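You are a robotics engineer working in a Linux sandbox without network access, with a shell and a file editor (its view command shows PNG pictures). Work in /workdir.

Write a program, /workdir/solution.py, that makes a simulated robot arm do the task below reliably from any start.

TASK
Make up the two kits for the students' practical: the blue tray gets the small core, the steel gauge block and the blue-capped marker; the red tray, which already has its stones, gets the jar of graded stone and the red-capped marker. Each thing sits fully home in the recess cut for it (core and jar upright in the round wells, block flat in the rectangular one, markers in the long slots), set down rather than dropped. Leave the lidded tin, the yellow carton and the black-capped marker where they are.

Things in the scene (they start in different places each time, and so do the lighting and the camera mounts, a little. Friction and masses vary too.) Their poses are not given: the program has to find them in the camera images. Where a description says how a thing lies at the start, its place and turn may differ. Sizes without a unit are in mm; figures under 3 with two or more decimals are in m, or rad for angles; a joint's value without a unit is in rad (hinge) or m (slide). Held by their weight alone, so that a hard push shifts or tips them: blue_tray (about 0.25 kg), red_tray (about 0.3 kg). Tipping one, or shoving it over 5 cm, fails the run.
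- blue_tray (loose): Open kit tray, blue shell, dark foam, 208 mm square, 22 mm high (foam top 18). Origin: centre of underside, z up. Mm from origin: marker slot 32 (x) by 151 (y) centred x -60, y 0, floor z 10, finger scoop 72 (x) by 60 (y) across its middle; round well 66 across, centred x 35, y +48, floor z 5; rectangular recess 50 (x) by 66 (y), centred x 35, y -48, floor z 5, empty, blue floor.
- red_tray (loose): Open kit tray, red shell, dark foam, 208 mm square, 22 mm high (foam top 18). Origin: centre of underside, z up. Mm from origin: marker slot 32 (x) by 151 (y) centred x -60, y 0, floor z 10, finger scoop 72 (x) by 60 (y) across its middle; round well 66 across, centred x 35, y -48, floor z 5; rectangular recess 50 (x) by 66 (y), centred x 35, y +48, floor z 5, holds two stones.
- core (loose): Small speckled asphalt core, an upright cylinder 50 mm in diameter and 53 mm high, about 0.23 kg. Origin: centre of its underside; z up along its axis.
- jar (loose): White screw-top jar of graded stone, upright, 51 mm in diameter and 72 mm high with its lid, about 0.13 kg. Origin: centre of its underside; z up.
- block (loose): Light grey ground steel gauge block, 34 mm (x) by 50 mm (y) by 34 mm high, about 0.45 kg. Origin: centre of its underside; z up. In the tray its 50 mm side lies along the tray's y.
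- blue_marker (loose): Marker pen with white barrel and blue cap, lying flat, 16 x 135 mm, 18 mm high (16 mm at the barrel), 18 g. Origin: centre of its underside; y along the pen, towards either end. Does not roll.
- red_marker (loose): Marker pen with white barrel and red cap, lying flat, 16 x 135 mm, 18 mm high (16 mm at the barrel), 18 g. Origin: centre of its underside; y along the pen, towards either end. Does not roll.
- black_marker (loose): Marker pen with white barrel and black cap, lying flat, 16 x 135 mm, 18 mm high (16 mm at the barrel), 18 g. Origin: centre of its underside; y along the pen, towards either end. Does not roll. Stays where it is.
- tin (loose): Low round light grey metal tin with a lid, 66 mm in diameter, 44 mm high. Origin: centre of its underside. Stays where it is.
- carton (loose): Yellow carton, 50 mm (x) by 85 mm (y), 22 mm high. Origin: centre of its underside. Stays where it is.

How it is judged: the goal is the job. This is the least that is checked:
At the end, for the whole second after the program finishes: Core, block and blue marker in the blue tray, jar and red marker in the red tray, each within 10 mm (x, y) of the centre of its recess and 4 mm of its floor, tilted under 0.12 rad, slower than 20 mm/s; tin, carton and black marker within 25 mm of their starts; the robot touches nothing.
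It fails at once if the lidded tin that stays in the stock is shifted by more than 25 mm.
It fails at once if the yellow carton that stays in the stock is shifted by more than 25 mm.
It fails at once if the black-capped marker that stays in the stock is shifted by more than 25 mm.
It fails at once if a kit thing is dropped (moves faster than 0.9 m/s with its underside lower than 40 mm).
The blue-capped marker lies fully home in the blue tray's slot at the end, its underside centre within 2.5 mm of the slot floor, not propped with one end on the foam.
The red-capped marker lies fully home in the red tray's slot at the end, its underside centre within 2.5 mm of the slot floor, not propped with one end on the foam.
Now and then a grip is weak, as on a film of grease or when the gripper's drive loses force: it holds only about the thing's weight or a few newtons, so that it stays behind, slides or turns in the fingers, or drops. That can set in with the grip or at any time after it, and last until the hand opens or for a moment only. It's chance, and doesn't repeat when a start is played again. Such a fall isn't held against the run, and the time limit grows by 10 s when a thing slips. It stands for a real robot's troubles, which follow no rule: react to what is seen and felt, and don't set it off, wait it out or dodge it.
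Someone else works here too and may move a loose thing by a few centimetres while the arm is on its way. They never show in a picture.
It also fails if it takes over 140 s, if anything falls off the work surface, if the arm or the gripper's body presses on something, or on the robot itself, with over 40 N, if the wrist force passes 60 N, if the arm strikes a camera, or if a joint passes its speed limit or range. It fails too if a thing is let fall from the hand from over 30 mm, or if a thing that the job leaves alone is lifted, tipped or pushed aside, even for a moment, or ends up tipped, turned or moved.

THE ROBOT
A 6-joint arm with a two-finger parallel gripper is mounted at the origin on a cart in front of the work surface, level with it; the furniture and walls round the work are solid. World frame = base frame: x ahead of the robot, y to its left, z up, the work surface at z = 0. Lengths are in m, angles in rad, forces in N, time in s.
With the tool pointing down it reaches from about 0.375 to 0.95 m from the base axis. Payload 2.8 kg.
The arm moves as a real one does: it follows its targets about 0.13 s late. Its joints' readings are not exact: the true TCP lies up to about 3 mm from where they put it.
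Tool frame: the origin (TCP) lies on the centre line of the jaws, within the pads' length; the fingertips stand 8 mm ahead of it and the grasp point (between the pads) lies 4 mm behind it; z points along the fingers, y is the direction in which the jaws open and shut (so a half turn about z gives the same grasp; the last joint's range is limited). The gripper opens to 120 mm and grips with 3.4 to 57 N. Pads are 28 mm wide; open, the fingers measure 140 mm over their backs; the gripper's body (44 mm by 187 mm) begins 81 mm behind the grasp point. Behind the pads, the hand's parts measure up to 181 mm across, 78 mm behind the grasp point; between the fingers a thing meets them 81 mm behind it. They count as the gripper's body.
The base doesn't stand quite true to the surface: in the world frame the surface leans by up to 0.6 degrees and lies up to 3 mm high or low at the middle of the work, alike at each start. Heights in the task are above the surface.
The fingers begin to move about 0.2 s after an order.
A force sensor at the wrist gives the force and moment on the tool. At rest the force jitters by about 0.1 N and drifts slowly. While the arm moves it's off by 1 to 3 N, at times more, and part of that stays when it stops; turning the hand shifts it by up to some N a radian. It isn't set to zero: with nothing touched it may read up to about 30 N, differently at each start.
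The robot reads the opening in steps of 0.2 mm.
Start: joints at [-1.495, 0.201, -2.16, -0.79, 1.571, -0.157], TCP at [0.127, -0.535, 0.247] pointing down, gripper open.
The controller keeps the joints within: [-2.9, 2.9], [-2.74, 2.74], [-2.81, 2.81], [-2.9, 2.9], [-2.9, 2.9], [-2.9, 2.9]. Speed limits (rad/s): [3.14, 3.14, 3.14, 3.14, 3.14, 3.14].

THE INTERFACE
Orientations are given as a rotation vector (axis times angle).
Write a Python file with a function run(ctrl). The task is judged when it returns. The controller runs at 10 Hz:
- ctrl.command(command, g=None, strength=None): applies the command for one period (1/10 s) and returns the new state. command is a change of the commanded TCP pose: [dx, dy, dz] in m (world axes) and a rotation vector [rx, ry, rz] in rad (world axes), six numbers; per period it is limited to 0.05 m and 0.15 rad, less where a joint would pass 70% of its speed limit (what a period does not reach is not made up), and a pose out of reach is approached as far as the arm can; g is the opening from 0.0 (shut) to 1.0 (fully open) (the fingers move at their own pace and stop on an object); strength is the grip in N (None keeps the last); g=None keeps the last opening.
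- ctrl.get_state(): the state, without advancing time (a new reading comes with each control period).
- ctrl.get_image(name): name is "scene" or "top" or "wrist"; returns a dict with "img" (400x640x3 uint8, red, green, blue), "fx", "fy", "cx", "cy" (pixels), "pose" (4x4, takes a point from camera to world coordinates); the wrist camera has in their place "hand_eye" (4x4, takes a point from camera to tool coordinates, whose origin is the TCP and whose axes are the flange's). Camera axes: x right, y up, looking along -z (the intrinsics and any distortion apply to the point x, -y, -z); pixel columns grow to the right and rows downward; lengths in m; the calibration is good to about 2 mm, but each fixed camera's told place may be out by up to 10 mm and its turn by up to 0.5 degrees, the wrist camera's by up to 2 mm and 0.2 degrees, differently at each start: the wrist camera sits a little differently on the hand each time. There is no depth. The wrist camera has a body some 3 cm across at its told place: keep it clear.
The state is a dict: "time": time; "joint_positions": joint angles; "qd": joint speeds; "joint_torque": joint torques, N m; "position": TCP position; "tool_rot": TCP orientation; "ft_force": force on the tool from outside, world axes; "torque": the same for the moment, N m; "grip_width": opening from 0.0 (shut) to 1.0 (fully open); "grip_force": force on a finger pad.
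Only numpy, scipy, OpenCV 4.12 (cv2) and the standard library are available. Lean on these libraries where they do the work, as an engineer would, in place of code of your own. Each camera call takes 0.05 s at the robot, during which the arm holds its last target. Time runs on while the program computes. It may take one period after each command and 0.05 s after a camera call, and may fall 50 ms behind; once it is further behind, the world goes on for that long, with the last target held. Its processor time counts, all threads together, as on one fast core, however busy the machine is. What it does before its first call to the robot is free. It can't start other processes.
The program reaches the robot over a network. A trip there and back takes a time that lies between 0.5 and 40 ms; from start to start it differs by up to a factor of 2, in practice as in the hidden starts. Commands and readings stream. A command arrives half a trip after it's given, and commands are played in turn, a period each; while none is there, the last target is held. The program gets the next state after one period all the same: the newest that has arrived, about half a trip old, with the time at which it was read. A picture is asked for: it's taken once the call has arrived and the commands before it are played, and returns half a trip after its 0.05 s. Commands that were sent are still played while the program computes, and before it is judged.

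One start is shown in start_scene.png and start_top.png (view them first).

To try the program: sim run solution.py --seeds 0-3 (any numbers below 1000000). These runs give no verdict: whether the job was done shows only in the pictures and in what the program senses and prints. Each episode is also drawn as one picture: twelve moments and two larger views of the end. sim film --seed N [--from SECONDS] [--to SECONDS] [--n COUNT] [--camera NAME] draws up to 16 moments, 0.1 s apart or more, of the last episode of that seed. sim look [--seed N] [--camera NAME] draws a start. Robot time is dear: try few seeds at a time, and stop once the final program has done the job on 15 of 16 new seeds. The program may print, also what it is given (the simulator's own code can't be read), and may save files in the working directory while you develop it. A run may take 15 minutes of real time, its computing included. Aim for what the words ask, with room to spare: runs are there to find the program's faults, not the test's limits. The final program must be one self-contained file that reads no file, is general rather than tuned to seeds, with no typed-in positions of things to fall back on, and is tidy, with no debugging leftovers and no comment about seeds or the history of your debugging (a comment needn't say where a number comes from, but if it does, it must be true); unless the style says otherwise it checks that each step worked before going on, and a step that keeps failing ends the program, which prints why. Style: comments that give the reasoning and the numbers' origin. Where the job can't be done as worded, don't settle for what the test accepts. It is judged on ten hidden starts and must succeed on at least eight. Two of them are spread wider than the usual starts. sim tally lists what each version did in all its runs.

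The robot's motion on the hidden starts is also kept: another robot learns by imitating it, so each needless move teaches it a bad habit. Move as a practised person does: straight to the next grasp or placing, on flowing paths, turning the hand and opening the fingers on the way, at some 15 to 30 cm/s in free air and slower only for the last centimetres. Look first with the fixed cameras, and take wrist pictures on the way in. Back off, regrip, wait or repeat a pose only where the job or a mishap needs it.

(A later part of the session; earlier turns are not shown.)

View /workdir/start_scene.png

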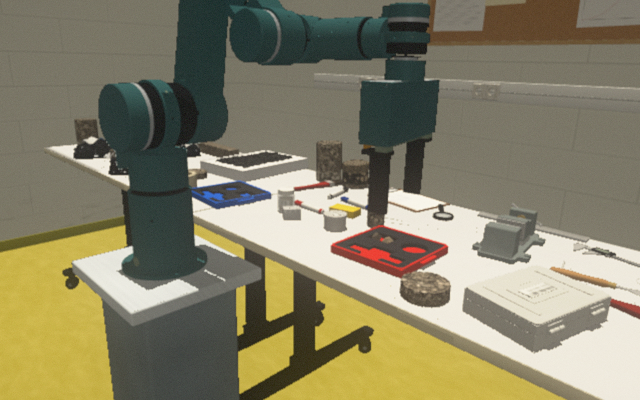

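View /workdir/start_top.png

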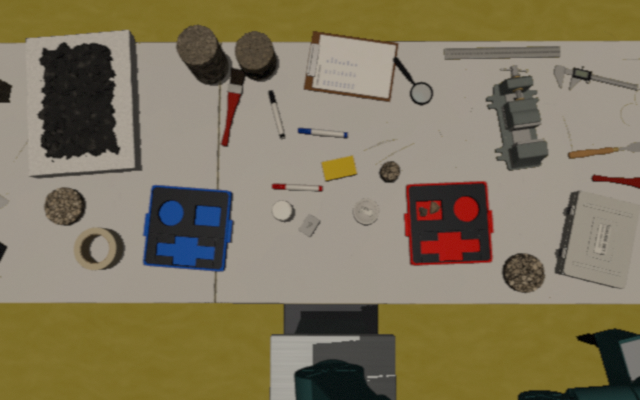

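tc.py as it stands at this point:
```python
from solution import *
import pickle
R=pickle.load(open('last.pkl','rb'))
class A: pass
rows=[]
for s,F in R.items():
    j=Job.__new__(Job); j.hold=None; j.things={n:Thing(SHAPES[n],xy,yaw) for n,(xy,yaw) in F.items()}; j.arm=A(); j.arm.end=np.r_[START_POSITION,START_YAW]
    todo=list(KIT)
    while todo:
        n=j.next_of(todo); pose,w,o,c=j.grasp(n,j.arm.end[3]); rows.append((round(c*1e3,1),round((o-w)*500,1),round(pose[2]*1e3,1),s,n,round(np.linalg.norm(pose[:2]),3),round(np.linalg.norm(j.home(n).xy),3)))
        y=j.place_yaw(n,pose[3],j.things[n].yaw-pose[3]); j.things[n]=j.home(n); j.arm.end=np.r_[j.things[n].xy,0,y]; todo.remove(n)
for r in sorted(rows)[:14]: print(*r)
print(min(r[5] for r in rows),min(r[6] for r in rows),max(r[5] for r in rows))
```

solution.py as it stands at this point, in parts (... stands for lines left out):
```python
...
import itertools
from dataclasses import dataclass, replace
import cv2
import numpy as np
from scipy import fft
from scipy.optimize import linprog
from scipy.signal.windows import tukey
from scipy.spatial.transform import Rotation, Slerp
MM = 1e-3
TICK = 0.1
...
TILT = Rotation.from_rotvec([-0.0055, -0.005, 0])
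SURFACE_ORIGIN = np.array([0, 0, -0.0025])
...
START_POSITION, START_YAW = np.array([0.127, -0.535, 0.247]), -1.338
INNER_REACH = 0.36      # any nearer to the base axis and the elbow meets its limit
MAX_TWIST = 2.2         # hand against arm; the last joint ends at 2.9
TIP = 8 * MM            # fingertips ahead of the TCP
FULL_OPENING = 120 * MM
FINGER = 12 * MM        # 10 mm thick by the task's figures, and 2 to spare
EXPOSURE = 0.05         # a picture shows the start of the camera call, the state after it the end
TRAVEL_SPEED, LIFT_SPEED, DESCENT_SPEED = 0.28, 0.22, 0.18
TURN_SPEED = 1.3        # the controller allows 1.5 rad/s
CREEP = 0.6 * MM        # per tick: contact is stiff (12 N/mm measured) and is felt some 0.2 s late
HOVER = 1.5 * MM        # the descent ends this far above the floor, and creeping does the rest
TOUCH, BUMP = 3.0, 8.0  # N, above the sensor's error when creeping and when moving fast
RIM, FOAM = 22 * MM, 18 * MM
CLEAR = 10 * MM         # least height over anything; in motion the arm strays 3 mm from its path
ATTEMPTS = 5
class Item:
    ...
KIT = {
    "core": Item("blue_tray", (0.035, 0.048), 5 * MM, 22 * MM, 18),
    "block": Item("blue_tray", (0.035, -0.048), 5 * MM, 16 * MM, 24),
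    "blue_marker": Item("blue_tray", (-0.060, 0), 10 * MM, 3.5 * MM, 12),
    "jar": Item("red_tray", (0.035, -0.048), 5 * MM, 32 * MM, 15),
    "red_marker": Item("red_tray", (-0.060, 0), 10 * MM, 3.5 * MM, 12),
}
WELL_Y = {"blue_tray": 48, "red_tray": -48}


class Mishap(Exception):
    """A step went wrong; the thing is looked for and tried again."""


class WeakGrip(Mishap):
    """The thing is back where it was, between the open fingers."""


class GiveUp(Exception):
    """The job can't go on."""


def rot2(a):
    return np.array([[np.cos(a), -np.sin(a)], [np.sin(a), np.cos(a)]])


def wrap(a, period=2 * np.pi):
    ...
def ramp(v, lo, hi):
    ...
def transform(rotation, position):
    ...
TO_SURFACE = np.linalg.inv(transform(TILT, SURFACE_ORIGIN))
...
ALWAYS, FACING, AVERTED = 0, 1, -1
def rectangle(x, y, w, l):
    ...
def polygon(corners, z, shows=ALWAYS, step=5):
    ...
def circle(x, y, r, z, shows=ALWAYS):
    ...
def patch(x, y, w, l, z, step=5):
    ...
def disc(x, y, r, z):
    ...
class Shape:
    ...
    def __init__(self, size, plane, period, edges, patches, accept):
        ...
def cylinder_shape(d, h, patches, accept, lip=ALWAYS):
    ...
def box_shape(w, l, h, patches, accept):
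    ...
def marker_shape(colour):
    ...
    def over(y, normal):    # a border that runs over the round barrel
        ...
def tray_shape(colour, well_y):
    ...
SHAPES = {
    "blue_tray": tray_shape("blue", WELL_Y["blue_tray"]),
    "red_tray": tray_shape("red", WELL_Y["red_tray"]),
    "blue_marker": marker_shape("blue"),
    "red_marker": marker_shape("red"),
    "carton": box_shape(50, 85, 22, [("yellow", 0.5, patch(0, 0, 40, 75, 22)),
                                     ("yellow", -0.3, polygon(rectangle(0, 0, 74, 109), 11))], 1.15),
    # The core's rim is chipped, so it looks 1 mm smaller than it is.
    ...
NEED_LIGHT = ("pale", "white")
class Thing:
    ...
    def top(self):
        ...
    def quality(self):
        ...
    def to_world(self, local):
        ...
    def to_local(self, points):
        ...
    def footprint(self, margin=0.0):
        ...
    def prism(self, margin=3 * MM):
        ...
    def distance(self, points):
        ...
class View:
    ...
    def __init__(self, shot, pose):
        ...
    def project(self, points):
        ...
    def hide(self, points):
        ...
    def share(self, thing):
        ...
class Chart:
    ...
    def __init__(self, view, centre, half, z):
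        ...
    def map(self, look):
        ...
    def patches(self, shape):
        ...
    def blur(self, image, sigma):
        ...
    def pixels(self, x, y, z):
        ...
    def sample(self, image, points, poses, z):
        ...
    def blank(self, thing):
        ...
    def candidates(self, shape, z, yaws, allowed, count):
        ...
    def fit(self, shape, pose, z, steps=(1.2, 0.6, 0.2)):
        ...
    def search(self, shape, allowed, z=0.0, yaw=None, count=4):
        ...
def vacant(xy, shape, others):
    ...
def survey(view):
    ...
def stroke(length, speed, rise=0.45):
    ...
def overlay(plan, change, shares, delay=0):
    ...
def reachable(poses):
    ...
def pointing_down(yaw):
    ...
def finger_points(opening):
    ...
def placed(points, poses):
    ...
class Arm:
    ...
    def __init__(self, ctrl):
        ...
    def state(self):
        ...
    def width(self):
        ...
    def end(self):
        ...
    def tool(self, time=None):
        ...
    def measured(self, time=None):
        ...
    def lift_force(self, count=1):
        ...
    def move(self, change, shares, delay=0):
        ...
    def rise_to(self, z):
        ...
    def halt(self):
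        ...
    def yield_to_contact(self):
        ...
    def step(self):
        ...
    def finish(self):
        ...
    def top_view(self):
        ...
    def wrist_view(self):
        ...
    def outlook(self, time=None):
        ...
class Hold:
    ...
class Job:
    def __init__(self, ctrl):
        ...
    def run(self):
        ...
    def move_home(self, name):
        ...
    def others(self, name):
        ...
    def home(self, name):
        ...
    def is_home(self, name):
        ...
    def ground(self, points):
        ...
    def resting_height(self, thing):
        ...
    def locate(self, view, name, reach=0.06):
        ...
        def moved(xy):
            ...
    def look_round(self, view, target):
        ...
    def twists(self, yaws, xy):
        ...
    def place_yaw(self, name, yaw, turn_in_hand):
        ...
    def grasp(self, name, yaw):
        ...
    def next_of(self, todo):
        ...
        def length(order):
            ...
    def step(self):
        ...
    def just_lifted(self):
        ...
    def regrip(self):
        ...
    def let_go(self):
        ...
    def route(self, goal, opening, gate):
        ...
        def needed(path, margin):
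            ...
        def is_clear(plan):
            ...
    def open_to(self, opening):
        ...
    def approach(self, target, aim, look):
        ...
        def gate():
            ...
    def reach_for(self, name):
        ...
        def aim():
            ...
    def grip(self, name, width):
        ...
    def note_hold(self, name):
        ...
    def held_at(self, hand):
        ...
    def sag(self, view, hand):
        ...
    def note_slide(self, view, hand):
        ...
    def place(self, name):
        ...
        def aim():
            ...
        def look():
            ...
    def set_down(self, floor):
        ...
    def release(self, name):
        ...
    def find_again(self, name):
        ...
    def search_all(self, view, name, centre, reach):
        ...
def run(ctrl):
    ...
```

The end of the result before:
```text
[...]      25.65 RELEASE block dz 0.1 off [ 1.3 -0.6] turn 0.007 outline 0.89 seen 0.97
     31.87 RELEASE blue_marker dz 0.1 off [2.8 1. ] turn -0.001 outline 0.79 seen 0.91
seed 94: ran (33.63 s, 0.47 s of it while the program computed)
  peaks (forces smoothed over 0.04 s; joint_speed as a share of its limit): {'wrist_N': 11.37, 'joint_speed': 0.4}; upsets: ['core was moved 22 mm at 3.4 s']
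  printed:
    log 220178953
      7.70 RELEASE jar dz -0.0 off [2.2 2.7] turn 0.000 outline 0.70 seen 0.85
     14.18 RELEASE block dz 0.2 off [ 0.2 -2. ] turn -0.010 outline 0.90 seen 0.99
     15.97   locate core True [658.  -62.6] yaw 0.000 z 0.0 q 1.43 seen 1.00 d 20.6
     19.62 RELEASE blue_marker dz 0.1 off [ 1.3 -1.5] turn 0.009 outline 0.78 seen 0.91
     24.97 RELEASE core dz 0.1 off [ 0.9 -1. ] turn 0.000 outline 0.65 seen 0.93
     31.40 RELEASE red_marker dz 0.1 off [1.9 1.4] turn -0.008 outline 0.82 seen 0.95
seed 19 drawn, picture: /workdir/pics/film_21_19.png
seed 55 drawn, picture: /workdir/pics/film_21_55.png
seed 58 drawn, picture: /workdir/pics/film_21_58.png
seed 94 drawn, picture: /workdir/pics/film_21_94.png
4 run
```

```bash
cd /workdir; cat > ends.py <<'E'
import cv2,numpy as np,sys,glob
ims=[]
for f in sys.argv[1:]:
    a=cv2.imread(f)[675:]; im=np.hstack([cv2.resize(a[:,:600],None,fx=0.7,fy=0.7,interpolation=cv2.INTER_AREA),cv2.resize(a[70:380,690:1150],None,fx=315/310,fy=315/310)[:315]]); cv2.putText(im,f[5:-4],(430,25),0,0.7,(0,0,255),2); ims.append(im)
cv2.imwrite('m.png',np.vstack([np.hstack(ims[i:i+2]) for i in range(0,len(ims),2)]))
E
python3 ends.py pics/film_21_*.png; sed -n '585,1075p' solution.py
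```

View /workdir/m.png

```text
                      ((-0.02, 0.02), side * (inner + np.array([0, 0.04])), (-0.1, -0.081))]
        for box in boxes:
            view.hide(np.array(list(itertools.product(*box))) @ tool[:3, :3].T + tool[:3, 3])
        return view


# ---------------------------------------------------------------- the job
@dataclass
class Hold:
    name: str
    thing: Thing    # in the hand's frame: z is its underside against the fingertips
    width: float
    sag: float = 0.0    # how much lower than it was it seemed to be when gripped
    slid: float = 0.0


class Job:
    def __init__(self, ctrl):
        self.arm = Arm(ctrl)
        self.things = survey(self.arm.top_view())
        self.hold = None
        self.rough = {name: t.xy for name, t in self.things.items()}    # known from the top camera only
        self.top_errors = []

    def run(self):
        todo = list(KIT)
        while todo:
            name = self.next_of(todo)
            self.move_home(name)
            todo.remove(name)
            print(f"{self.arm.state['time']:5.1f} s  {name} is home")
        self.arm.rise_to(0.11)
        self.arm.finish()

    def move_home(self, name):
        mishap = None
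        for _ in range(ATTEMPTS):
            try:
                if not isinstance(mishap, WeakGrip):
                    if mishap:
                        self.find_again(name)
                        if self.is_home(name):
                            return
                    width = self.reach_for(name)
                self.grip(name, width)
                return self.place(name)
            except Mishap as trouble:
                mishap = trouble
                print(f"{self.arm.state['time']:5.1f} s  {name}: {mishap}")
        raise GiveUp(f"{ATTEMPTS} attempts with the {name} failed, the last because {mishap}")

    # ---- what is where
    def others(self, name):
        """The things on the table besides this one."""
        return [t for n, t in self.things.items() if n != name and not (self.hold and n == self.hold.name)]

    def home(self, name):
        """A kit thing as it should end up."""
        item = KIT[name]
        tray = self.things[item.tray]
        return Thing(SHAPES[name], tray.to_world(item.recess), tray.yaw, item.floor)

    def is_home(self, name):
        """Whether it stands well inside its recess, which is 8 mm wider than it all round."""
        thing = self.things[name]
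        # In wrist pictures the outlines of standing things scored 0.59 and more, of toppled ones 0.48 and less.
        return thing.outline > 0.53 and self.home(name).distance(thing.footprint()).max() < 6.5 * MM

    def ground(self, points):
        """Height of the table or a tray under points."""
        height = np.zeros(np.shape(points)[:-1])
        for name, well_y in WELL_Y.items():
            x, y = np.moveaxis(self.things[name].to_local(points) / MM, -1, 0)
            edge = np.maximum(abs(x), abs(y))
            slot = ((abs(x + 60) < 16) & (abs(y) < 75.5)) | ((abs(x + 60) < 36) & (abs(y) < 30))
            deep = (np.hypot(x - 35, y - well_y) < 33) | ((abs(x - 35) < 25) & (abs(y + well_y) < 33))
            height += np.select([deep, slot, edge < 100, edge < 104], [5 * MM, 10 * MM, FOAM, RIM])
        return height

    def resting_height(self, thing):
        """Of the middle of a thing's underside: on the lowest plane that clears the ground under it."""
        points = np.vstack([thing.footprint(-2 * MM), thing.footprint(-7 * MM)])
        rows = np.c_[np.ones(len(points)), points - thing.xy]
        return linprog([1, 0, 0], -rows, -self.ground(points), bounds=(None, None)).x[0]

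    def locate(self, view, name, reach=0.06):
        """Look for a thing near where it should be, and note it if it is there."""
        old = self.things[name]
        shape = old.shape
        chart = Chart(view, old.xy, reach + shape.radius + 0.015, old.z + shape.plane)
        rivals = [] if shape.is_tray else [t for t in self.others(name) if not t.shape.is_tray and t.z == 0]

        def moved(xy):
            return np.linalg.norm(xy - old.xy, axis=-1)

        if shape.is_tray:
            for thing in self.others(name):
                if thing.z > 0:
                    chart.blank(thing)
        found = chart.search(shape, lambda xy: (moved(xy) < reach) & vacant(xy, shape, rivals), old.z, old.yaw,
                             1 if shape.is_tray else 3)
        found.append(chart.fit(shape, (*old.xy, old.yaw), old.z))
        # That a thing has moved takes a better view than that it hasn't.
        found = [t for t in found if t.quality > 1 and t.seen > shape.least_seen * (1.4 if moved(t.xy) > 0.01 else 1)]
        if not found:
            return False
        new = self.things[name] = max(found, key=lambda t: t.score - 2 * moved(t.xy))
        for inside, item in KIT.items():
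            thing = self.things[inside]
            if item.tray == name and thing.z > 0:
                self.things[inside] = replace(thing, xy=new.to_world(old.to_local(thing.xy)),
                                              yaw=thing.yaw + new.yaw - old.yaw)
        if name in self.rough:
            self.top_errors.append(new.xy - self.rough.pop(name))
        return True

    def look_round(self, view, target):
        """Find a target, its neighbours, and whatever else the wrist camera sees for the first time."""
        seen = self.locate(view, target)
        for name, thing in list(self.things.items()):
            near = 0 < thing.distance(self.things[target].xy) < 0.075
            if name != target and thing.z == 0 and view.share(thing) > (0.5 if near else 0.9 if name in self.rough else 1):
                self.locate(view, name, 0.045)
        # The top camera's error is much the same for all things; the median ignores one that was moved.
        if len(self.top_errors) >= 2:
            error = np.median([*self.top_errors, (0, 0)] if len(self.top_errors) == 2 else self.top_errors, axis=0)
            for name, xy in self.rough.items():
                self.things[name] = replace(self.things[name], xy=xy + error)
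        return seen

    # ---- choosing
    def twists(self, yaws, xy):
        """Those of some yaws, give or take whole turns, that the last joint can hold at a place."""
        bearing = np.arctan2(xy[1], xy[0])
        yaws = bearing + wrap(np.asarray(yaws) - bearing)
        return yaws[np.abs(yaws - bearing) <= MAX_TWIST]

    def place_yaw(self, name, yaw, turn_in_hand):
        """The yaw nearest to the given one that lines a held thing up with its recess."""
        home = self.home(name)
        yaws = home.yaw - turn_in_hand + np.array([0, np.pi]) if home.shape.period else yaw + np.arange(63) * 0.1
        return min(self.twists(yaws, home.xy), key=lambda y: abs(y - yaw))

    def grasp(self, name, yaw):
        """(pose, width, opening, clearance) of the grasp with room for the fingers and least turning from a yaw."""
        thing = self.things[name]
        if not thing.shape.period:
            yaws = yaw + np.arange(24) * np.pi / 12
        elif name == "block":
            yaws = thing.yaw + np.arange(4) * np.pi / 2
        else:
            yaws = thing.yaw + np.array([0.5, 1.5]) * np.pi
        tips = thing.z + KIT[name].tips
        near = [t for t in self.others(name) if t.top > tips - 4 * MM and 0 < t.distance(thing.xy) < 0.09]
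        options = []
        for y in self.twists(yaws, thing.xy):
            pose = np.r_[thing.xy, tips, y]
            width = thing.shape.size[int(abs(wrap(y - thing.yaw, np.pi)) < np.pi / 4)]
            # The gap between thing and finger is 11 mm where there is room, else shared with the neighbour.
            for gap in np.arange(11, 3, -1) * MM:
                fingers = placed(finger_points(width + 2 * gap), pose)[0]
                clearance = min([t.distance(fingers).min() for t in near], default=1.0)
                if clearance >= gap - 3 * MM:
                    break
            pose[2] = max(tips, self.ground(fingers).max() + 2.5 * MM)
            turning = abs(y - yaw) + abs(self.place_yaw(name, y, thing.yaw - y) - y)
            crowding = max(0, 15 * MM - clearance) + 11 * MM - gap + pose[2] - tips
            cost = turning + 0.2 * abs(y - np.arctan2(thing.xy[1], thing.xy[0])) + crowding / (4 * MM)
            options.append((cost, (pose, width, width + 2 * gap, clearance)))
        return min(options, key=lambda o: o[0])[1]

    def next_of(self, todo):
        """The first thing of the shortest round; a hemmed-in thing waits until its neighbours are gone."""
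        roomy = [n for n in todo if self.grasp(n, self.arm.end[3])[3] > 8 * MM] or todo
        homes = {n: self.home(n).xy for n in todo}

        def length(order):
            starts = [self.arm.end[:2]] + [homes[n] for n in order]
            return sum(np.linalg.norm(self.things[n].xy - s) for n, s in zip(order, starts))

        return min((o for o in itertools.permutations(todo) if o[0] in roomy), key=length)[0]

    # ---- moving
    def step(self):
        """One tick, with an eye on the grip."""
        arm, hold = self.arm, self.hold
        arm.step()
        if not hold:
            return
        source = self.things[hold.name]
        if arm.width < hold.width - 4 * MM:
            self.things[hold.name], self.hold = replace(source, xy=arm.measured()[:2]), None
            raise Mishap("it slipped out of the fingers")
        if arm.state["grip_force"] < KIT[hold.name].grip / 2 and self.just_lifted():
            self.regrip()

    def just_lifted(self):
        hand, source = self.held_at(self.arm.pose), self.things[self.hold.name]
        return np.linalg.norm(hand.xy - source.xy) < 5 * MM and np.any(self.arm.plan[:, 2] > 0)

    def regrip(self):
        """The grip is weak before the journey has begun: put the thing back rather than lose it on the way."""
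        arm, hold = self.arm, self.hold
        arm.halt()
        back = self.things[hold.name].z - hold.thing.z - arm.pose[2]
        arm.move((0, 0, back, 0), stroke(back, 0.1, 0.2))
        arm.finish()
        self.let_go()
        raise WeakGrip("the grip was weak")

    def let_go(self):
        arm, width = self.arm, self.hold.width
        self.hold, arm.opening = None, width + 14 * MM
        for _ in range(10):
            arm.step()
            if arm.width > width + 2 * MM:
                break

    def route(self, goal, opening, gate):
        """Plan the way to a goal; returns the descent, which is kept apart until it is due.

        Rising, crossing and descending overlap as far as the things on the way allow.
        """
        arm = self.arm
        points, hang = finger_points(max(opening, arm.width)), 0.0
        points = np.vstack([points, finger_points(min(opening, arm.width))])
        if self.hold:
            points, hang = np.vstack([points, self.hold.thing.footprint()]), -self.hold.thing.z
        obstacles = self.others(None)

        def needed(path, margin):
            where = placed(points, path)
            tops = [np.where(t.distance(where).min(axis=1) < margin, t.top, 0) for t in obstacles]
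            return np.maximum(np.max(tops, axis=0), RIM) + hang

        def is_clear(plan):
            path = reachable(arm.pose + np.cumsum(plan, axis=0))
            where = placed(points, path)
            in_shaft = [np.linalg.norm(where - placed(points, end), axis=-1).max(axis=1) < 3 * MM
                        for end in (reachable(arm.pose), reachable(goal))]
            return np.all((path[:, 2] >= needed(path, 12 * MM) + CLEAR) | in_shaft[1]
                          | (in_shaft[0] & (path[:, 2] >= arm.pose[2] - 1e-6)))

        across = (goal - arm.end) * (1, 1, 0, 1)
        shares = max(stroke(np.hypot(*across[:2]), TRAVEL_SPEED), stroke(across[3], TURN_SPEED, 0.35), key=len)
        # Just over the tallest thing near the way (or moved into it), so that a thing that slips has not far to fall.
        tallest = needed(reachable(np.linspace(arm.pose, goal, 40)), 50 * MM).max()
        if arm.end[2] < tallest + CLEAR:
            arm.rise_to(tallest + 25 * MM + (5 * MM if self.hold else 0))
        delay = next((d for d in range(len(arm.plan)) if is_clear(overlay(arm.plan, across, shares, d))),
                     len(arm.plan))
        arm.move(across, shares, delay)
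        down = (0, 0, goal[2] - arm.end[2], 0)
        shares = stroke(down[2], DESCENT_SPEED)
        # The hand is to be over the goal by the time it sinks through the gate.
        above = np.sum(arm.end[2] + down[2] * np.cumsum(shares) >= gate)
        delay = next((d for d in range(max(0, len(arm.plan) - above), len(arm.plan))
                      if is_clear(overlay(arm.plan, down, shares, d))), len(arm.plan))
        return overlay(np.zeros((0, 4)), down, shares, delay)

    def open_to(self, opening):
        """Set the fingers as soon as they can move without meeting anything."""
        arm = self.arm
        sweep = placed(np.vstack([finger_points(w) for w in np.linspace(arm.width, opening, 4)]), arm.pose)[0]
        if all(t.top < arm.pose[2] or t.distance(sweep).min() > 4 * MM for t in self.others(None)):
            arm.opening = opening

    def approach(self, target, aim, look):
        """Head for aim(), which gives a pose and an opening, and leave the last of the descent planned.

        look() takes a picture and says if the target was in it. One is taken on the way, and one at
        the gate: the last moment before the hand, or what it holds, is low enough to hit the target.
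        """
        arm = self.arm
        goal, opening = aim()

        def gate():
            return self.things[target].top + CLEAR - (self.hold.thing.z if self.hold else 0)

        # Each picture makes the arm falter, so a tray whose place is well known gets only the one at the gate.
        glanced = self.hold and target not in self.rough
        descent, misses, looks = self.route(goal, opening, gate()), 0, 0
        while looks < 6:
            thing = self.things[target]
            sinking = descent[:1, 2].sum() + arm.plan[:1, 2].sum()
            at_gate = not len(descent) or (sinking < 0 and arm.pose[2] + sinking < gate())
            # The first picture is worth taking with the target hidden: other things show the top camera's error.
            glance = (not glanced and 0.04 < np.linalg.norm((goal - arm.pose)[:2]) < 0.10
                      and (not self.top_errors or arm.outlook().share(thing) > (0.4 if thing.shape.is_tray else 0.9)))
            if at_gate or glance:
                glanced, seen, looks = True, look(), looks + 1
                new, opening = aim()
                shift = np.linalg.norm((new - goal)[:3]) + 0.05 * abs(new[3] - goal[3])
                misses += at_gate and not seen
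                if misses == 2:
                    arm.halt()
                    raise Mishap(f"the wrist camera doesn't find the {target}")
                if at_gate and not seen:    # let the arm catch up, for a better view
                    descent = np.vstack([np.zeros((len(arm.plan) + 2, 4)), self.route(new, opening, gate())])
                elif shift < (7 * MM if at_gate else 20 * MM):
                    arm.move(new - goal, stroke(shift, 0.1, 0.25))
                else:
                    descent = self.route(new, opening, gate())
                goal = new
                if at_gate and seen and shift < 15 * MM:
                    arm.move((0, 0, 1, 0), descent[:, 2])
                    if not self.hold:
                        arm.opening = opening
                    return goal
            if not self.hold:
                self.open_to(opening)
            arm.move(descent[:1].sum(axis=0), [1])
            descent = descent[1:]
            self.step()
        arm.halt()
        raise Mishap(f"the {target} doesn't stay put")

    # ---- picking
    def reach_for(self, name):
        """Bring the fingers round a thing; returns its width between them."""
        arm, item = self.arm, KIT[name]
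        yaw, width = arm.end[3], None

        def aim():
            nonlocal yaw, width
            pose, width, opening, _ = self.grasp(name, yaw)
            yaw = pose[3]
            return pose, opening

        self.approach(name, aim, lambda: self.look_round(arm.wrist_view()[0], name))
        free = arm.lift_force(5)
        while len(arm.plan):
            if len(arm.plan) == 1:      # the fingers start 0.2 s after the order: as the arm arrives
                arm.opening, arm.strength = 0.0, item.grip
            arm.step()
            if arm.lift_force() - free > BUMP:
                arm.yield_to_contact()
                raise Mishap("the fingers met something on the way down")
        return width

    def grip(self, name, width):
        arm, item = self.arm, KIT[name]
        arm.opening, arm.strength = 0.0, item.grip
        for tick in range(12):
            before = arm.width
            arm.step()
            stopped = tick > 2 and before - arm.width < 0.5 * MM
            if stopped or (abs(arm.width - width) < 2 * MM and arm.state["grip_force"] > item.grip / 2):
                break
        if abs(arm.width - width) > 4 * MM:
            raise Mishap(f"the fingers closed to {arm.width / MM:.0f} mm, not {width / MM:.0f}")
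        self.note_hold(name)

    def note_hold(self, name):
        """See how the thing sits in the fingers. The tray is found with the same camera, so its error cancels."""
        view, hand = self.arm.wrist_view()
        thing = self.things[name]
        # Closing has centred the thing between the fingers and squared it up.
        along = (thing.xy - hand[:2]) @ rot2(hand[3])[:, 0]
        turn = np.rint((thing.yaw - hand[3]) / (np.pi / 2)) * np.pi / 2
        expected = replace(thing, xy=hand[:2] + along * rot2(hand[3])[:, 0], yaw=hand[3] + turn)
        chart = Chart(view, expected.xy, thing.shape.radius + 0.04, thing.z + thing.shape.plane)
        seen = chart.fit(thing.shape, (*expected.xy, expected.yaw), thing.z)
        # The fingers hide the flanks of a round thing, so this picture counts no more than the one before.
        xy = expected.xy + (seen.xy - expected.xy) * (seen.quality > 1) * (1 if thing.shape.period else 0.5)
        in_hand = replace(seen, xy=(xy - hand[:2]) @ rot2(hand[3]), yaw=turn, z=thing.z - hand[2])
        self.hold = Hold(name, in_hand, self.arm.width)
        self.hold.sag = self.sag(view, hand) or 0.0

    # ---- placing
    def held_at(self, hand):
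        held = self.hold.thing
        return replace(held, xy=hand[:2] + rot2(hand[3]) @ held.xy, yaw=hand[3] + held.yaw, z=hand[2] + held.z)

    def sag(self, view, hand):
        """How far below its noted height the held thing appears; None if it can't be made out."""
        held = self.held_at(hand)
        if held.top - hand[2] < 16 * MM:    # a marker falls out before it has slid far enough to matter
            return None
        chart = Chart(view, held.xy, held.shape.radius + 0.05, held.z + held.shape.plane)
        drops = np.arange(-3 * MM, held.top - hand[2] - 4 * MM, 1.5 * MM)
        best = max((chart.fit(held.shape, (*held.xy, held.yaw), held.z - d, steps=(0.4,)) for d in drops),
                   key=lambda t: t.score)
        return held.z - best.z if best.quality > 1 else None

    def note_slide(self, view, hand):
        """See how far a weak grip has let the thing slide down, so that it still lands gently."""
        sag = self.sag(view, hand)
        if sag is not None and sag - self.hold.sag > 2 * MM:
            self.hold.slid += sag - self.hold.sag
            self.hold.thing.z -= sag - self.hold.sag

    def place(self, name):
        arm, item = self.arm, KIT[name]
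        yaw = arm.end[3]

        def aim():
            nonlocal yaw
            home, held = self.home(name), self.hold.thing
            yaw = self.place_yaw(name, yaw, held.yaw)
            return np.r_[home.xy - rot2(yaw) @ held.xy, home.z - held.z + HOVER, yaw], self.hold.width

        def look():
            view, hand = arm.wrist_view()
            self.note_slide(view, hand)
            view.hide(self.held_at(hand).prism())
            return self.locate(view, item.tray)

        goal = self.approach(item.tray, aim, look)
        self.set_down(goal[2] - HOVER)
        self.release(name)

    def set_down(self, floor):
        """Finish the descent and creep on until the wrist feels the floor, expected at a height."""
        arm = self.arm
        free = arm.lift_force(7)
        # A weak grip gives way unfelt, so the creep ends 2 mm past where the floor must have been met.
        arm.move((0, 0, -CREEP, 0), np.ones(int((HOVER + min(self.hold.slid, 4 * MM) + 2 * MM) / CREEP) + 1),
                 max(0, len(arm.plan) - 2))
        while len(arm.plan):
            self.step()
            slow = arm.measured()[2] < floor + 3 * MM
            if arm.lift_force() - free > (TOUCH if slow else BUMP):
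                arm.yield_to_contact()
                break

    def release(self, name):
        """Open, start upward, and check from above the thing that it sits in its recess."""
        arm = self.arm
        left = self.held_at(arm.measured())
        self.let_go()
        view, _ = arm.wrist_view()
        chart = Chart(view, left.xy, left.shape.radius + 0.04, KIT[name].floor + left.shape.plane)
        self.things[name] = chart.fit(left.shape, (*left.xy, left.yaw), KIT[name].floor)
        if not self.is_home(name):
            raise Mishap("it doesn't stand fully in its recess")

    # ---- after a mishap
    def find_again(self, name):
        """Look for a thing all round the place where it was last, from higher up, and then over the stock."""
        arm, last = self.arm, self.things[name]
        arm.halt()
        middle = np.mean([self.things[tray].xy for tray in WELL_Y], axis=0) + (0.05, 0)
        for xy, height in ((arm.pose[:2], 0.10), (arm.pose[:2], 0.20), (middle, 0.27)):
            arm.rise_to(max(height, arm.end[2]))
            across = np.r_[xy - arm.end[:2], 0, 0]
            arm.move(across, stroke(np.linalg.norm(across), TRAVEL_SPEED))
            for _ in range(max(len(arm.plan) + 1, 5)):     # the fingers need 0.5 s to clear the view
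                self.open_to(last.shape.size[0] + 50 * MM)
                arm.step()
            view, _ = arm.wrist_view()
            for other, thing in list(self.things.items()):      # a falling thing may have struck them
                if other != name and thing.z == 0 and view.share(thing) > 0.5:
                    self.locate(view, other, 0.04)
            found = self.search_all(view, name, xy, 0.06 + 0.6 * height)
            if found:
                self.things[name] = found
                self.rough.pop(name, None)
                return
        raise GiveUp(f"the {name} is not to be seen standing anywhere; it may have fallen over")

    def search_all(self, view, name, centre, reach):
        """The best sighting of a thing at any yaw, on the table, on a tray or in a recess."""
        shape = SHAPES[name]
        rivals = [t for n, t in self.things.items() if n != name and n not in self.rough and not t.shape.is_tray]
        found = []
        for z in (0, 12 * MM):
            chart = Chart(view, centre, reach + shape.radius, z + shape.plane)
            for t in chart.search(shape, lambda xy: ((self.ground(xy) > 0) == (z > 0)) & vacant(xy, shape, rivals), z):
                # Its height depends on what it lies on, and its apparent place on its height.
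                for _ in range(2):
                    height = self.resting_height(t)
                    xy = t.xy + (view.eye[:2] - t.xy) * (height - t.z) / (view.eye[2] - t.z - shape.plane)
                    t = chart.fit(shape, (*xy, t.yaw), height)
                found.append(t)
        return max((t for t in found if t.quality > 1 and t.seen > 0.7), key=lambda t: t.score, default=None)


def run(ctrl):
    cv2.setNumThreads(1)    # the time of all threads counts, so more of them gain nothing
    try:
        Job(ctrl).run()
    except GiveUp as why:
        print(f"Stopped: {why}")
```

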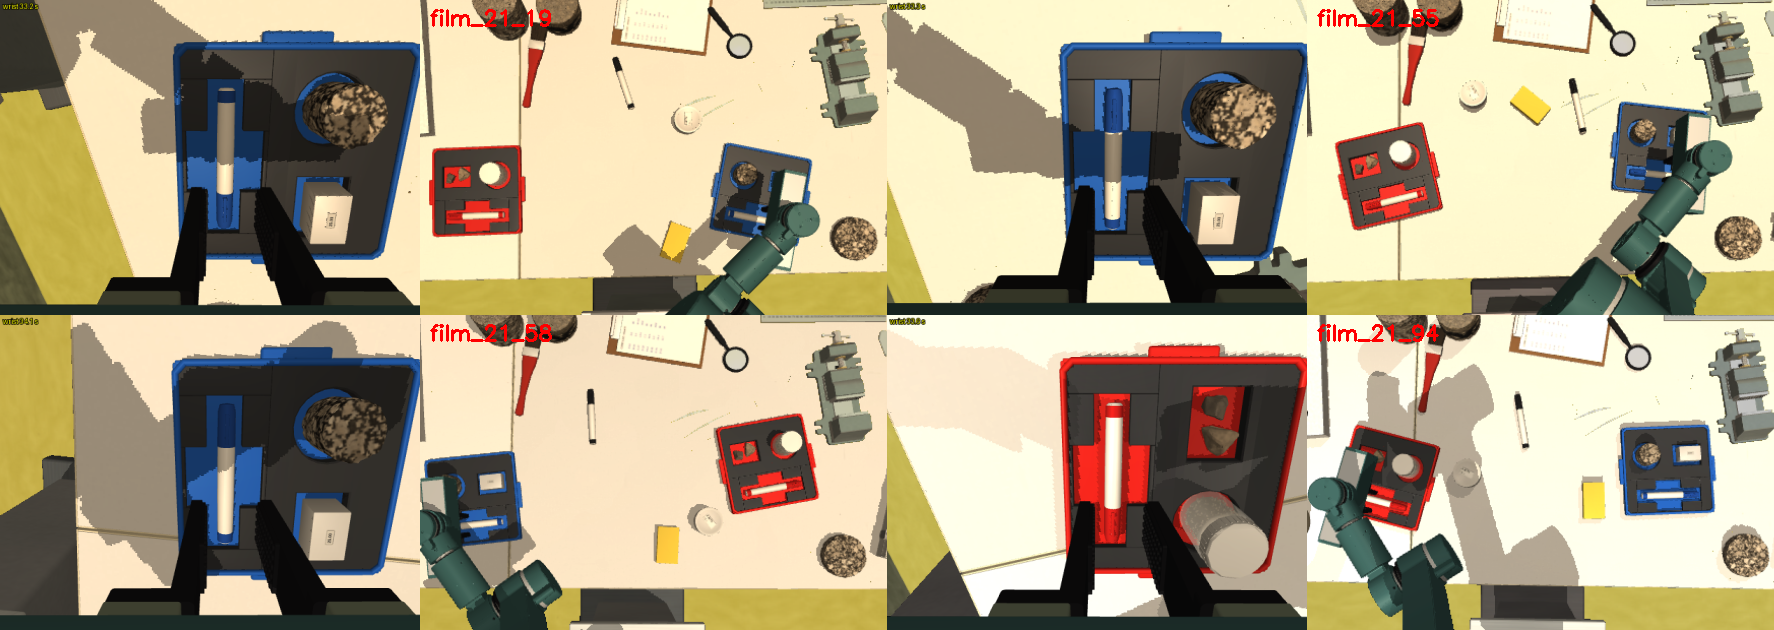

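```bash
cd /workdir; python3 - <<'E'
s=open('solution.py').read()
def rep(a,b):
    global s
    assert a in s,a
    s=s.replace(a,b)
def between(a,b,new):
    global s
    i=s.index(a); j=s.index(b,i); s=s[:i]+new+s[j:]
between("    def move_home(self","    # ---- what is where",'''    def move_home(self, name):
        """Pick and place one thing; after a mishap, go on from wherever it has left things."""
        mishap = None
        for _ in range(ATTEMPTS):
            try:
                if self.hold:
                    self.find_tray_again()
                elif isinstance(mishap, WeakGrip):
                    self.grip(name, mishap.width)
                else:
                    if mishap:
                        self.find_again(name)
                        if self.is_home(name):
                            return
                    self.grip(name, self.reach_for(name))
                self.place(name)
                return
            except Mishap as trouble:
                mishap = trouble
                print(f"{self.arm.state['time']:5.1f} s  {name}: {mishap}")
        raise GiveUp(f"{ATTEMPTS} attempts with the {name} failed, the last because {mishap}")

''')
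rep('''    """The thing is back where it was, between the open fingers."""
''','''    """The thing is back where it was, between the open fingers."""

    def __init__(self, width):
        super().__init__("the grip was weak")
        self.width = width
''')
rep('raise WeakGrip("the grip was weak")','raise WeakGrip(hold.width)')
rep("self.regrip()","self.put_back()"); rep("def regrip(","def put_back(")
rep('''        def look():
            view, hand = arm.wrist_view()
            self.note_slide(view, hand)
            view.hide(self.held_at(hand).prism())
            return self.locate(view, item.tray)

        goal = self.approach(item.tray, aim, look)
''','''        goal = self.approach(KIT[name].tray, aim, self.look_at_tray)
''')
rep('''    def place(self, name):
        arm, item = self.arm, KIT[name]
        yaw = arm.end[3]
''','''    def look_at_tray(self, reach=0.06):
        view, hand = self.arm.wrist_view()
        self.note_slide(view, hand)
        view.hide(self.held_at(hand).prism())
        return self.locate(view, KIT[self.hold.name].tray, reach)

    def place(self, name):
        yaw = self.arm.end[3]
''')
rep("    def find_again(self",'''    def find_tray_again(self):
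        """Rise with the thing in hand until all of its tray is in view."""
        self.arm.rise_to(0.15)
        while len(self.arm.plan):
            self.step()
        if not self.look_at_tray(0.15):
            raise Mishap("its tray is not to be seen")

    def find_again(self''')
rep('''        points, hang = finger_points(max(opening, arm.width)), 0.0
        points = np.vstack([points, finger_points(min(opening, arm.width))])
        if self.hold:
            points, hang = np.vstack([points, self.hold.thing.footprint()]), -self.hold.thing.z
''','''        points, hang, left_behind = np.vstack([finger_points(opening), finger_points(arm.width)]), 0.0, 0.0
        if self.hold:
            points, hang = np.vstack([points, self.hold.thing.footprint()]), -self.hold.thing.z
            left_behind = self.things[self.hold.name].top   # should it stay behind, the fingers mustn't drag it over
''')
rep('''            return np.all((path[:, 2] >= needed(path, 12 * MM) + CLEAR) | in_shaft[1]
                          | (in_shaft[0] & (path[:, 2] >= arm.pose[2] - 1e-6)))
''','''            above = path[:, 2] >= np.maximum(needed(path, 12 * MM) + CLEAR, left_behind)
            return np.all(above | in_shaft[1] | (in_shaft[0] & (path[:, 2] >= arm.pose[2] - 1e-6)))
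''')
rep('''            in_shaft = [np''','''            in_shaft = [np''')
rep("        above = np.sum(arm.end[2]","        before_gate = np.sum(arm.end[2]"); rep("len(arm.plan) - above)","len(arm.plan) - before_gate)")
rep('''        def needed(path, margin):
''','''        def needed(path, margin):
            """Height of the fingertips at which the hand and its load would graze things within a margin."""
''')
rep('''        def is_clear(plan):
''','''        def is_clear(plan):
            """Only straight above the start and the goal may the path be low."""
''')
rep("        return linprog([1, 0, 0], -rows, -self.ground(points), bounds=(None, None)).x[0]","        return round(linprog([1, 0, 0], -rows, -self.ground(points), bounds=(None, None)).x[0], 4)")
rep("def locate(self, view, name, reach=0.06):","def locate(self, view, name, reach=0.06, is_target=True):")
rep('''        # That a thing has moved takes a better view than that it hasn't.
        found = [t for t in found if t.quality > 1 and t.seen > shape.least_seen * (1.4 if moved(t.xy) > 0.01 else 1)]
''','''        # To send the hand somewhere else takes a good view; for an obstacle, any news is better than none.
        found = [t for t in found if t.quality > 1
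                 and t.seen > shape.least_seen * (1.4 if is_target and moved(t.xy) > 0.01 else 1)]
''')
rep("        for inside, item in KIT.items():\n","        for inside, item in KIT.items():    # what is in a tray goes with it\n")
between('''            near = 0 < thing.distance(self.things[target]''',"            for name, xy in self.rough.items():",'''            if name == target or thing.z > 0:
                continue
            near, share = 0 < thing.distance(self.things[target].xy) < 0.085, view.share(thing)
            if (near and share > 0.4) or (name in self.rough and share > 0.9):
                self.locate(view, name, 0.045, is_target=False)
        # The top camera's error is much the same for all things. The median ignores one that was moved;
        # where two disagree, no error at all casts the deciding vote.
        if len(self.top_errors) >= 2:
            error = np.median([*self.top_errors, (0, 0)][:max(3, len(self.top_errors))], axis=0)
''')
rep("self.locate(view, other, 0.04)","self.locate(view, other, 0.04, is_target=False)")
rep('''            crowding = max(0, 15 * MM - clearance) + 11 * MM - gap + pose[2] - tips
            cost = turning + 0.2 * abs(y - np.arctan2(thing.xy[1], thing.xy[0])) + crowding / (4 * MM)
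''','''            # In radians of turning. Room beyond 15 mm still counts a little, as a neighbour may have been moved.
            crowding = (max(0, 15 * MM - clearance) + 11 * MM - gap + pose[2] - tips) / (4 * MM)
            crowding += max(0, 35 * MM - clearance) / (30 * MM)
            cost = turning + crowding + 0.2 * abs(y - np.arctan2(thing.xy[1], thing.xy[0]))
''')
rep("0 < t.distance(thing.xy) < 0.09]","0 < t.distance(thing.xy) < 0.1]")
rep("    sag: float = 0.0    # how much lower than it was it seemed to be when gripped\n    slid: float = 0.0\n","    sag: float = 0.0    # its apparent drop when just gripped: the zero for measuring a slide\n    slid: float = 0.0   # how far it has been seen to slide since\n")
rep('"""Open, start upward, and check from above the thing that it sits in its recess."""','"""Open the fingers and check in a picture that the thing sits in its recess."""')
rep('''    def grip(self, name, width):
''','''    def grip(self, name, width):
        """Close the fingers and check that they stop at the thing's width."""
''')
rep('''    def let_go(self):
''','''    def let_go(self):
        """Open by 7 mm a side, which the finger scoop has room for."""
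''')
rep('''        for inside, item in KIT''','''        for inside, item in KIT''')
rep('''    def just_lifted(self):
''','''    def just_lifted(self):
        """Whether the held thing is still rising straight above its old place."""
''')
rep('''                elif shift < (7 * MM if at_gate else 20 * MM):
''','''                elif shift < (7 * MM if at_gate else 20 * MM):      # small enough to make up on the move
''')
rep('''                if at_gate and seen and shift < 15 * MM:
''','''                if at_gate and seen and shift < 15 * MM:            # a longer shift is checked by another picture
''')
open('solution.py','w').write(s)
E
awk 'length>120{print FILENAME":"FNR": "length}' solution.py; python3 -m pyflakes solution.py 2>/dev/null; sed -n '1,100p;183,215p;440,465p' solution.py; python3 tc.py | head -4; sim run solution.py --seeds 1000-1003
```

```text
"""Make up two kits: five things go from the stock into their recesses in two foam trays.

The top camera finds everything at the start. The wrist camera finds each thing, and each tray,
again on the way in, which removes the top camera's error and notices what has been moved.
All work is done in a frame that lies in the table's surface.
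"""
import itertools
from dataclasses import dataclass, replace

import cv2
import numpy as np
from scipy import fft
from scipy.optimize import linprog
from scipy.signal.windows import tukey
from scipy.spatial.transform import Rotation, Slerp

MM = 1e-3
TICK = 0.1

# The surface, from touching it with the fingertips at seven places: z = 0.005 (x - 0.5) - 0.0055 y.
TILT = Rotation.from_rotvec([-0.0055, -0.005, 0])
SURFACE_ORIGIN = np.array([0, 0, -0.0025])

# The arm's first target, as the task gives it (yaw = joint 1 - joint 6). The first readings sag 4 mm below it.
START_POSITION, START_YAW = np.array([0.127, -0.535, 0.247]), -1.338
INNER_REACH = 0.36      # any nearer to the base axis and the elbow meets its limit
MAX_TWIST = 2.2         # hand against arm; the last joint ends at 2.9
TIP = 8 * MM            # fingertips ahead of the TCP
FULL_OPENING = 120 * MM
FINGER = 12 * MM        # 10 mm thick by the task's figures, and 2 to spare
EXPOSURE = 0.05         # a picture shows the start of the camera call, the state after it the end

TRAVEL_SPEED, LIFT_SPEED, DESCENT_SPEED = 0.28, 0.22, 0.18
TURN_SPEED = 1.3        # the controller allows 1.5 rad/s
CREEP = 0.6 * MM        # per tick: contact is stiff (12 N/mm measured) and is felt some 0.2 s late
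HOVER = 1.5 * MM        # the descent ends this far above the floor, and creeping does the rest
TOUCH, BUMP = 3.0, 8.0  # N, above the sensor's error when creeping and when moving fast

RIM, FOAM = 22 * MM, 18 * MM
CLEAR = 10 * MM         # least height over anything; in motion the arm strays 3 mm from its path
ATTEMPTS = 5


@dataclass
class Item:
    tray: str
    recess: tuple       # centre, in the tray's frame
    floor: float
    tips: float         # fingertips above the thing's underside: they must end above the foam or in the scoop
    grip: float         # N: several times the weight, yet it slides before the wrist is overloaded


KIT = {
    "core": Item("blue_tray", (0.035, 0.048), 5 * MM, 22 * MM, 18),
    "block": Item("blue_tray", (0.035, -0.048), 5 * MM, 16 * MM, 24),
    "blue_marker": Item("blue_tray", (-0.060, 0), 10 * MM, 3.5 * MM, 12),
    "jar": Item("red_tray", (0.035, -0.048), 5 * MM, 32 * MM, 15),
    "red_marker": Item("red_tray", (-0.060, 0), 10 * MM, 3.5 * MM, 12),
}
WELL_Y = {"blue_tray": 48, "red_tray": -48}


class Mishap(Exception):
    """A step went wrong; the thing is looked for and tried again."""


class WeakGrip(Mishap):
    """The thing is back where it was, between the open fingers."""

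    def __init__(self, width):
        super().__init__("the grip was weak")
        self.width = width


class GiveUp(Exception):
    """The job can't go on."""


def rot2(a):
    return np.array([[np.cos(a), -np.sin(a)], [np.sin(a), np.cos(a)]])


def wrap(a, period=2 * np.pi):
    return (a + period / 2) % period - period / 2


def ramp(v, lo, hi):
    return np.clip((v - lo) / (hi - lo), 0, 1)


def transform(rotation, position):
    t = np.eye(4)
    t[:3, :3], t[:3, 3] = rotation.as_matrix(), position
    return t


TO_SURFACE = np.linalg.inv(transform(TILT, SURFACE_ORIGIN))

# ---------------------------------------------------------------- what things look like (mm)
# An edge sample is (x, y, z, direction of its outward normal, when it shows). It shows always,
                        disc(35, well_y, 24, 12)[::3], patch(35, -well_y, 34, 50, 12, 12)])
    foam = np.vstack([patch(84, 0, 16, 180, 18, 12), patch(-11, 0, 10, 180, 18, 12), patch(35, 0, 50, 10, 18, 12)])
    return Shape((208, 208, 22), 16, 2 * np.pi, edges, [(colour, 0.5, floors), ("dark", 0.5, foam)], 0.9)


# From the plainest to the faintest: each one found is ruled out for those after it.
SHAPES = {
    "blue_tray": tray_shape("blue", WELL_Y["blue_tray"]),
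    "red_tray": tray_shape("red", WELL_Y["red_tray"]),
    "blue_marker": marker_shape("blue"),
    "red_marker": marker_shape("red"),
    "carton": box_shape(50, 85, 22, [("yellow", 0.5, patch(0, 0, 40, 75, 22)),
                                     ("yellow", -0.3, polygon(rectangle(0, 0, 74, 109), 11))], 1.15),
    # The core's rim is chipped, so it looks 1 mm smaller than it is.
    "core": cylinder_shape(49, 52, [("speckled", 0.4, disc(0, 0, 15, 45)), ("white", -0.4, disc(0, 0, 18, 45)),
                                    ("speckled", -0.2, circle(0, 0, 44, 26))], 0.85, lip=AVERTED),
    "black_marker": marker_shape("dark"),
    "block": box_shape(34, 50, 34, [("white", 0.2, patch(0, 0, 26, 42, 34)),
                                    ("spot", 0.15, patch(0, 0, 3, 6, 34, 3))], 0.66),
    # The pale ring tells the jar from the black-rimmed magnifier.
    "jar": cylinder_shape(51, 72, [("plain", 0.15, disc(0, 0, 17, 72)), ("white", 0.25, disc(0, 0, 20, 72)),
                                   ("pale", 0.1, circle(0, 0, 28, 72))], 0.62),
    "tin": cylinder_shape(66, 44, [("pale", 0.3, disc(0, 0, 27, 44)), ("plain", -0.2, disc(0, 0, 11, 44))], 0.6),
}
# Looks that go by brightness. They help the top camera, but the wrist camera looks into the hand's shadow.
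NEED_LIGHT = ("pale", "white")


@dataclass
class Thing:
    """A shape at a place."""
    shape: Shape
    xy: np.ndarray
    return free


def survey(view):
    """Everything in the top camera's picture."""
    things = {}
    chart = Chart(view, (0.52, 0), np.array([0.32, 0.62]), 0.02)   # the table within the arm's reach
    trays = [name for name in SHAPES if name in WELL_Y]
    for name in trays:
        things[name] = max(chart.search(SHAPES[name], lambda xy: xy[:, 0] > 0, count=3), key=lambda t: t.score)
        if things[name].quality < 1:
            raise GiveUp(f"the {name} is not to be seen")
    middle = np.mean([things[name].xy for name in trays], axis=0)
    chart = Chart(view, (0.54, middle[1]), np.array([0.32, 0.38]), 0.03)
    for name, shape in SHAPES.items():
        if name not in trays:
            # The stock lies between the trays; look-alikes (a magnifier, a brush) lie further out.
            found = chart.search(shape, lambda xy: vacant(xy, shape, things.values()), count=8)
            things[name] = max(found, key=lambda t: t.score - max(0, np.linalg.norm(t.xy - middle) - 0.25))
        chart.blank(things[name])
    return things


# ---------------------------------------------------------------- the arm
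def stroke(length, speed, rise=0.45):
    """Shares of a move, one for each tick: the speed rises smoothly, holds, and falls again."""
5.0 7.0 3.5 19 blue_marker 0.522 0.416
7.0 9.0 3.5 55 blue_marker 0.685 0.52
7.3 10.0 3.5 32 red_marker 0.552 0.54
7.7 10.0 16.0 8 block 0.531 0.602
seed 1000: ran (37.42 s, 0.57 s of it while the program computed)
  peaks (forces smoothed over 0.04 s; joint_speed as a share of its limit): {'wrist_N': 9.76, 'joint_speed': 0.6}; upsets: ['core was moved 30 mm at 2.9 s']
  printed:
      7.2 s  jar is home
     13.2 s  red_marker is home
     19.5 s  block is home
     25.7 s  blue_marker is home
     29.4 s  core: it slipped out of the fingers
     35.2 s  core is home
seed 1001: ran (39.48 s, 1.02 s of it while the program computed)
  peaks (forces smoothed over 0.04 s; joint_speed as a share of its limit): {'wrist_N': 8.53, 'joint_speed': 0.46}; upsets: ['core was moved 31 mm at 2.2 s']
  printed:
      9.0 s  core is home
     16.8 s  block is home
     23.8 s  red_marker is home
     31.1 s  jar is home
     37.2 s  blue_marker is home
seed 1002: ran (37.15 s, 0.87 s of it while the program computed)
  peaks (forces smoothed over 0.04 s; joint_speed as a share of its limit): {'wrist_N': 10.99, 'joint_speed': 0.35}
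  printed:
      8.7 s  core is home
     16.2 s  red_marker is home
     21.5 s  jar is home
     28.5 s  blue_marker is home
     34.9 s  block is home
seed 1003: ran (35.93 s, 0.79 s of it while the program computed)
  peaks (forces smoothed over 0.04 s; joint_speed as a share of its limit): {'wrist_N': 7.7, 'joint_speed': 0.48}; upsets: ['core was moved 34 mm at 2.7 s']
  printed:
      7.9 s  block is home
     13.7 s  blue_marker is home
     21.3 s  jar is home
     27.4 s  red_marker is home
     33.7 s  core is home
seed 1000 drawn, picture: /workdir/pics/film_25_1000.png
seed 1001 drawn, picture: /workdir/pics/film_25_1001.png
seed 1002 drawn, picture: /workdir/pics/film_25_1002.png
seed 1003 drawn, picture: /workdir/pics/film_25_1003.png
4 run
```

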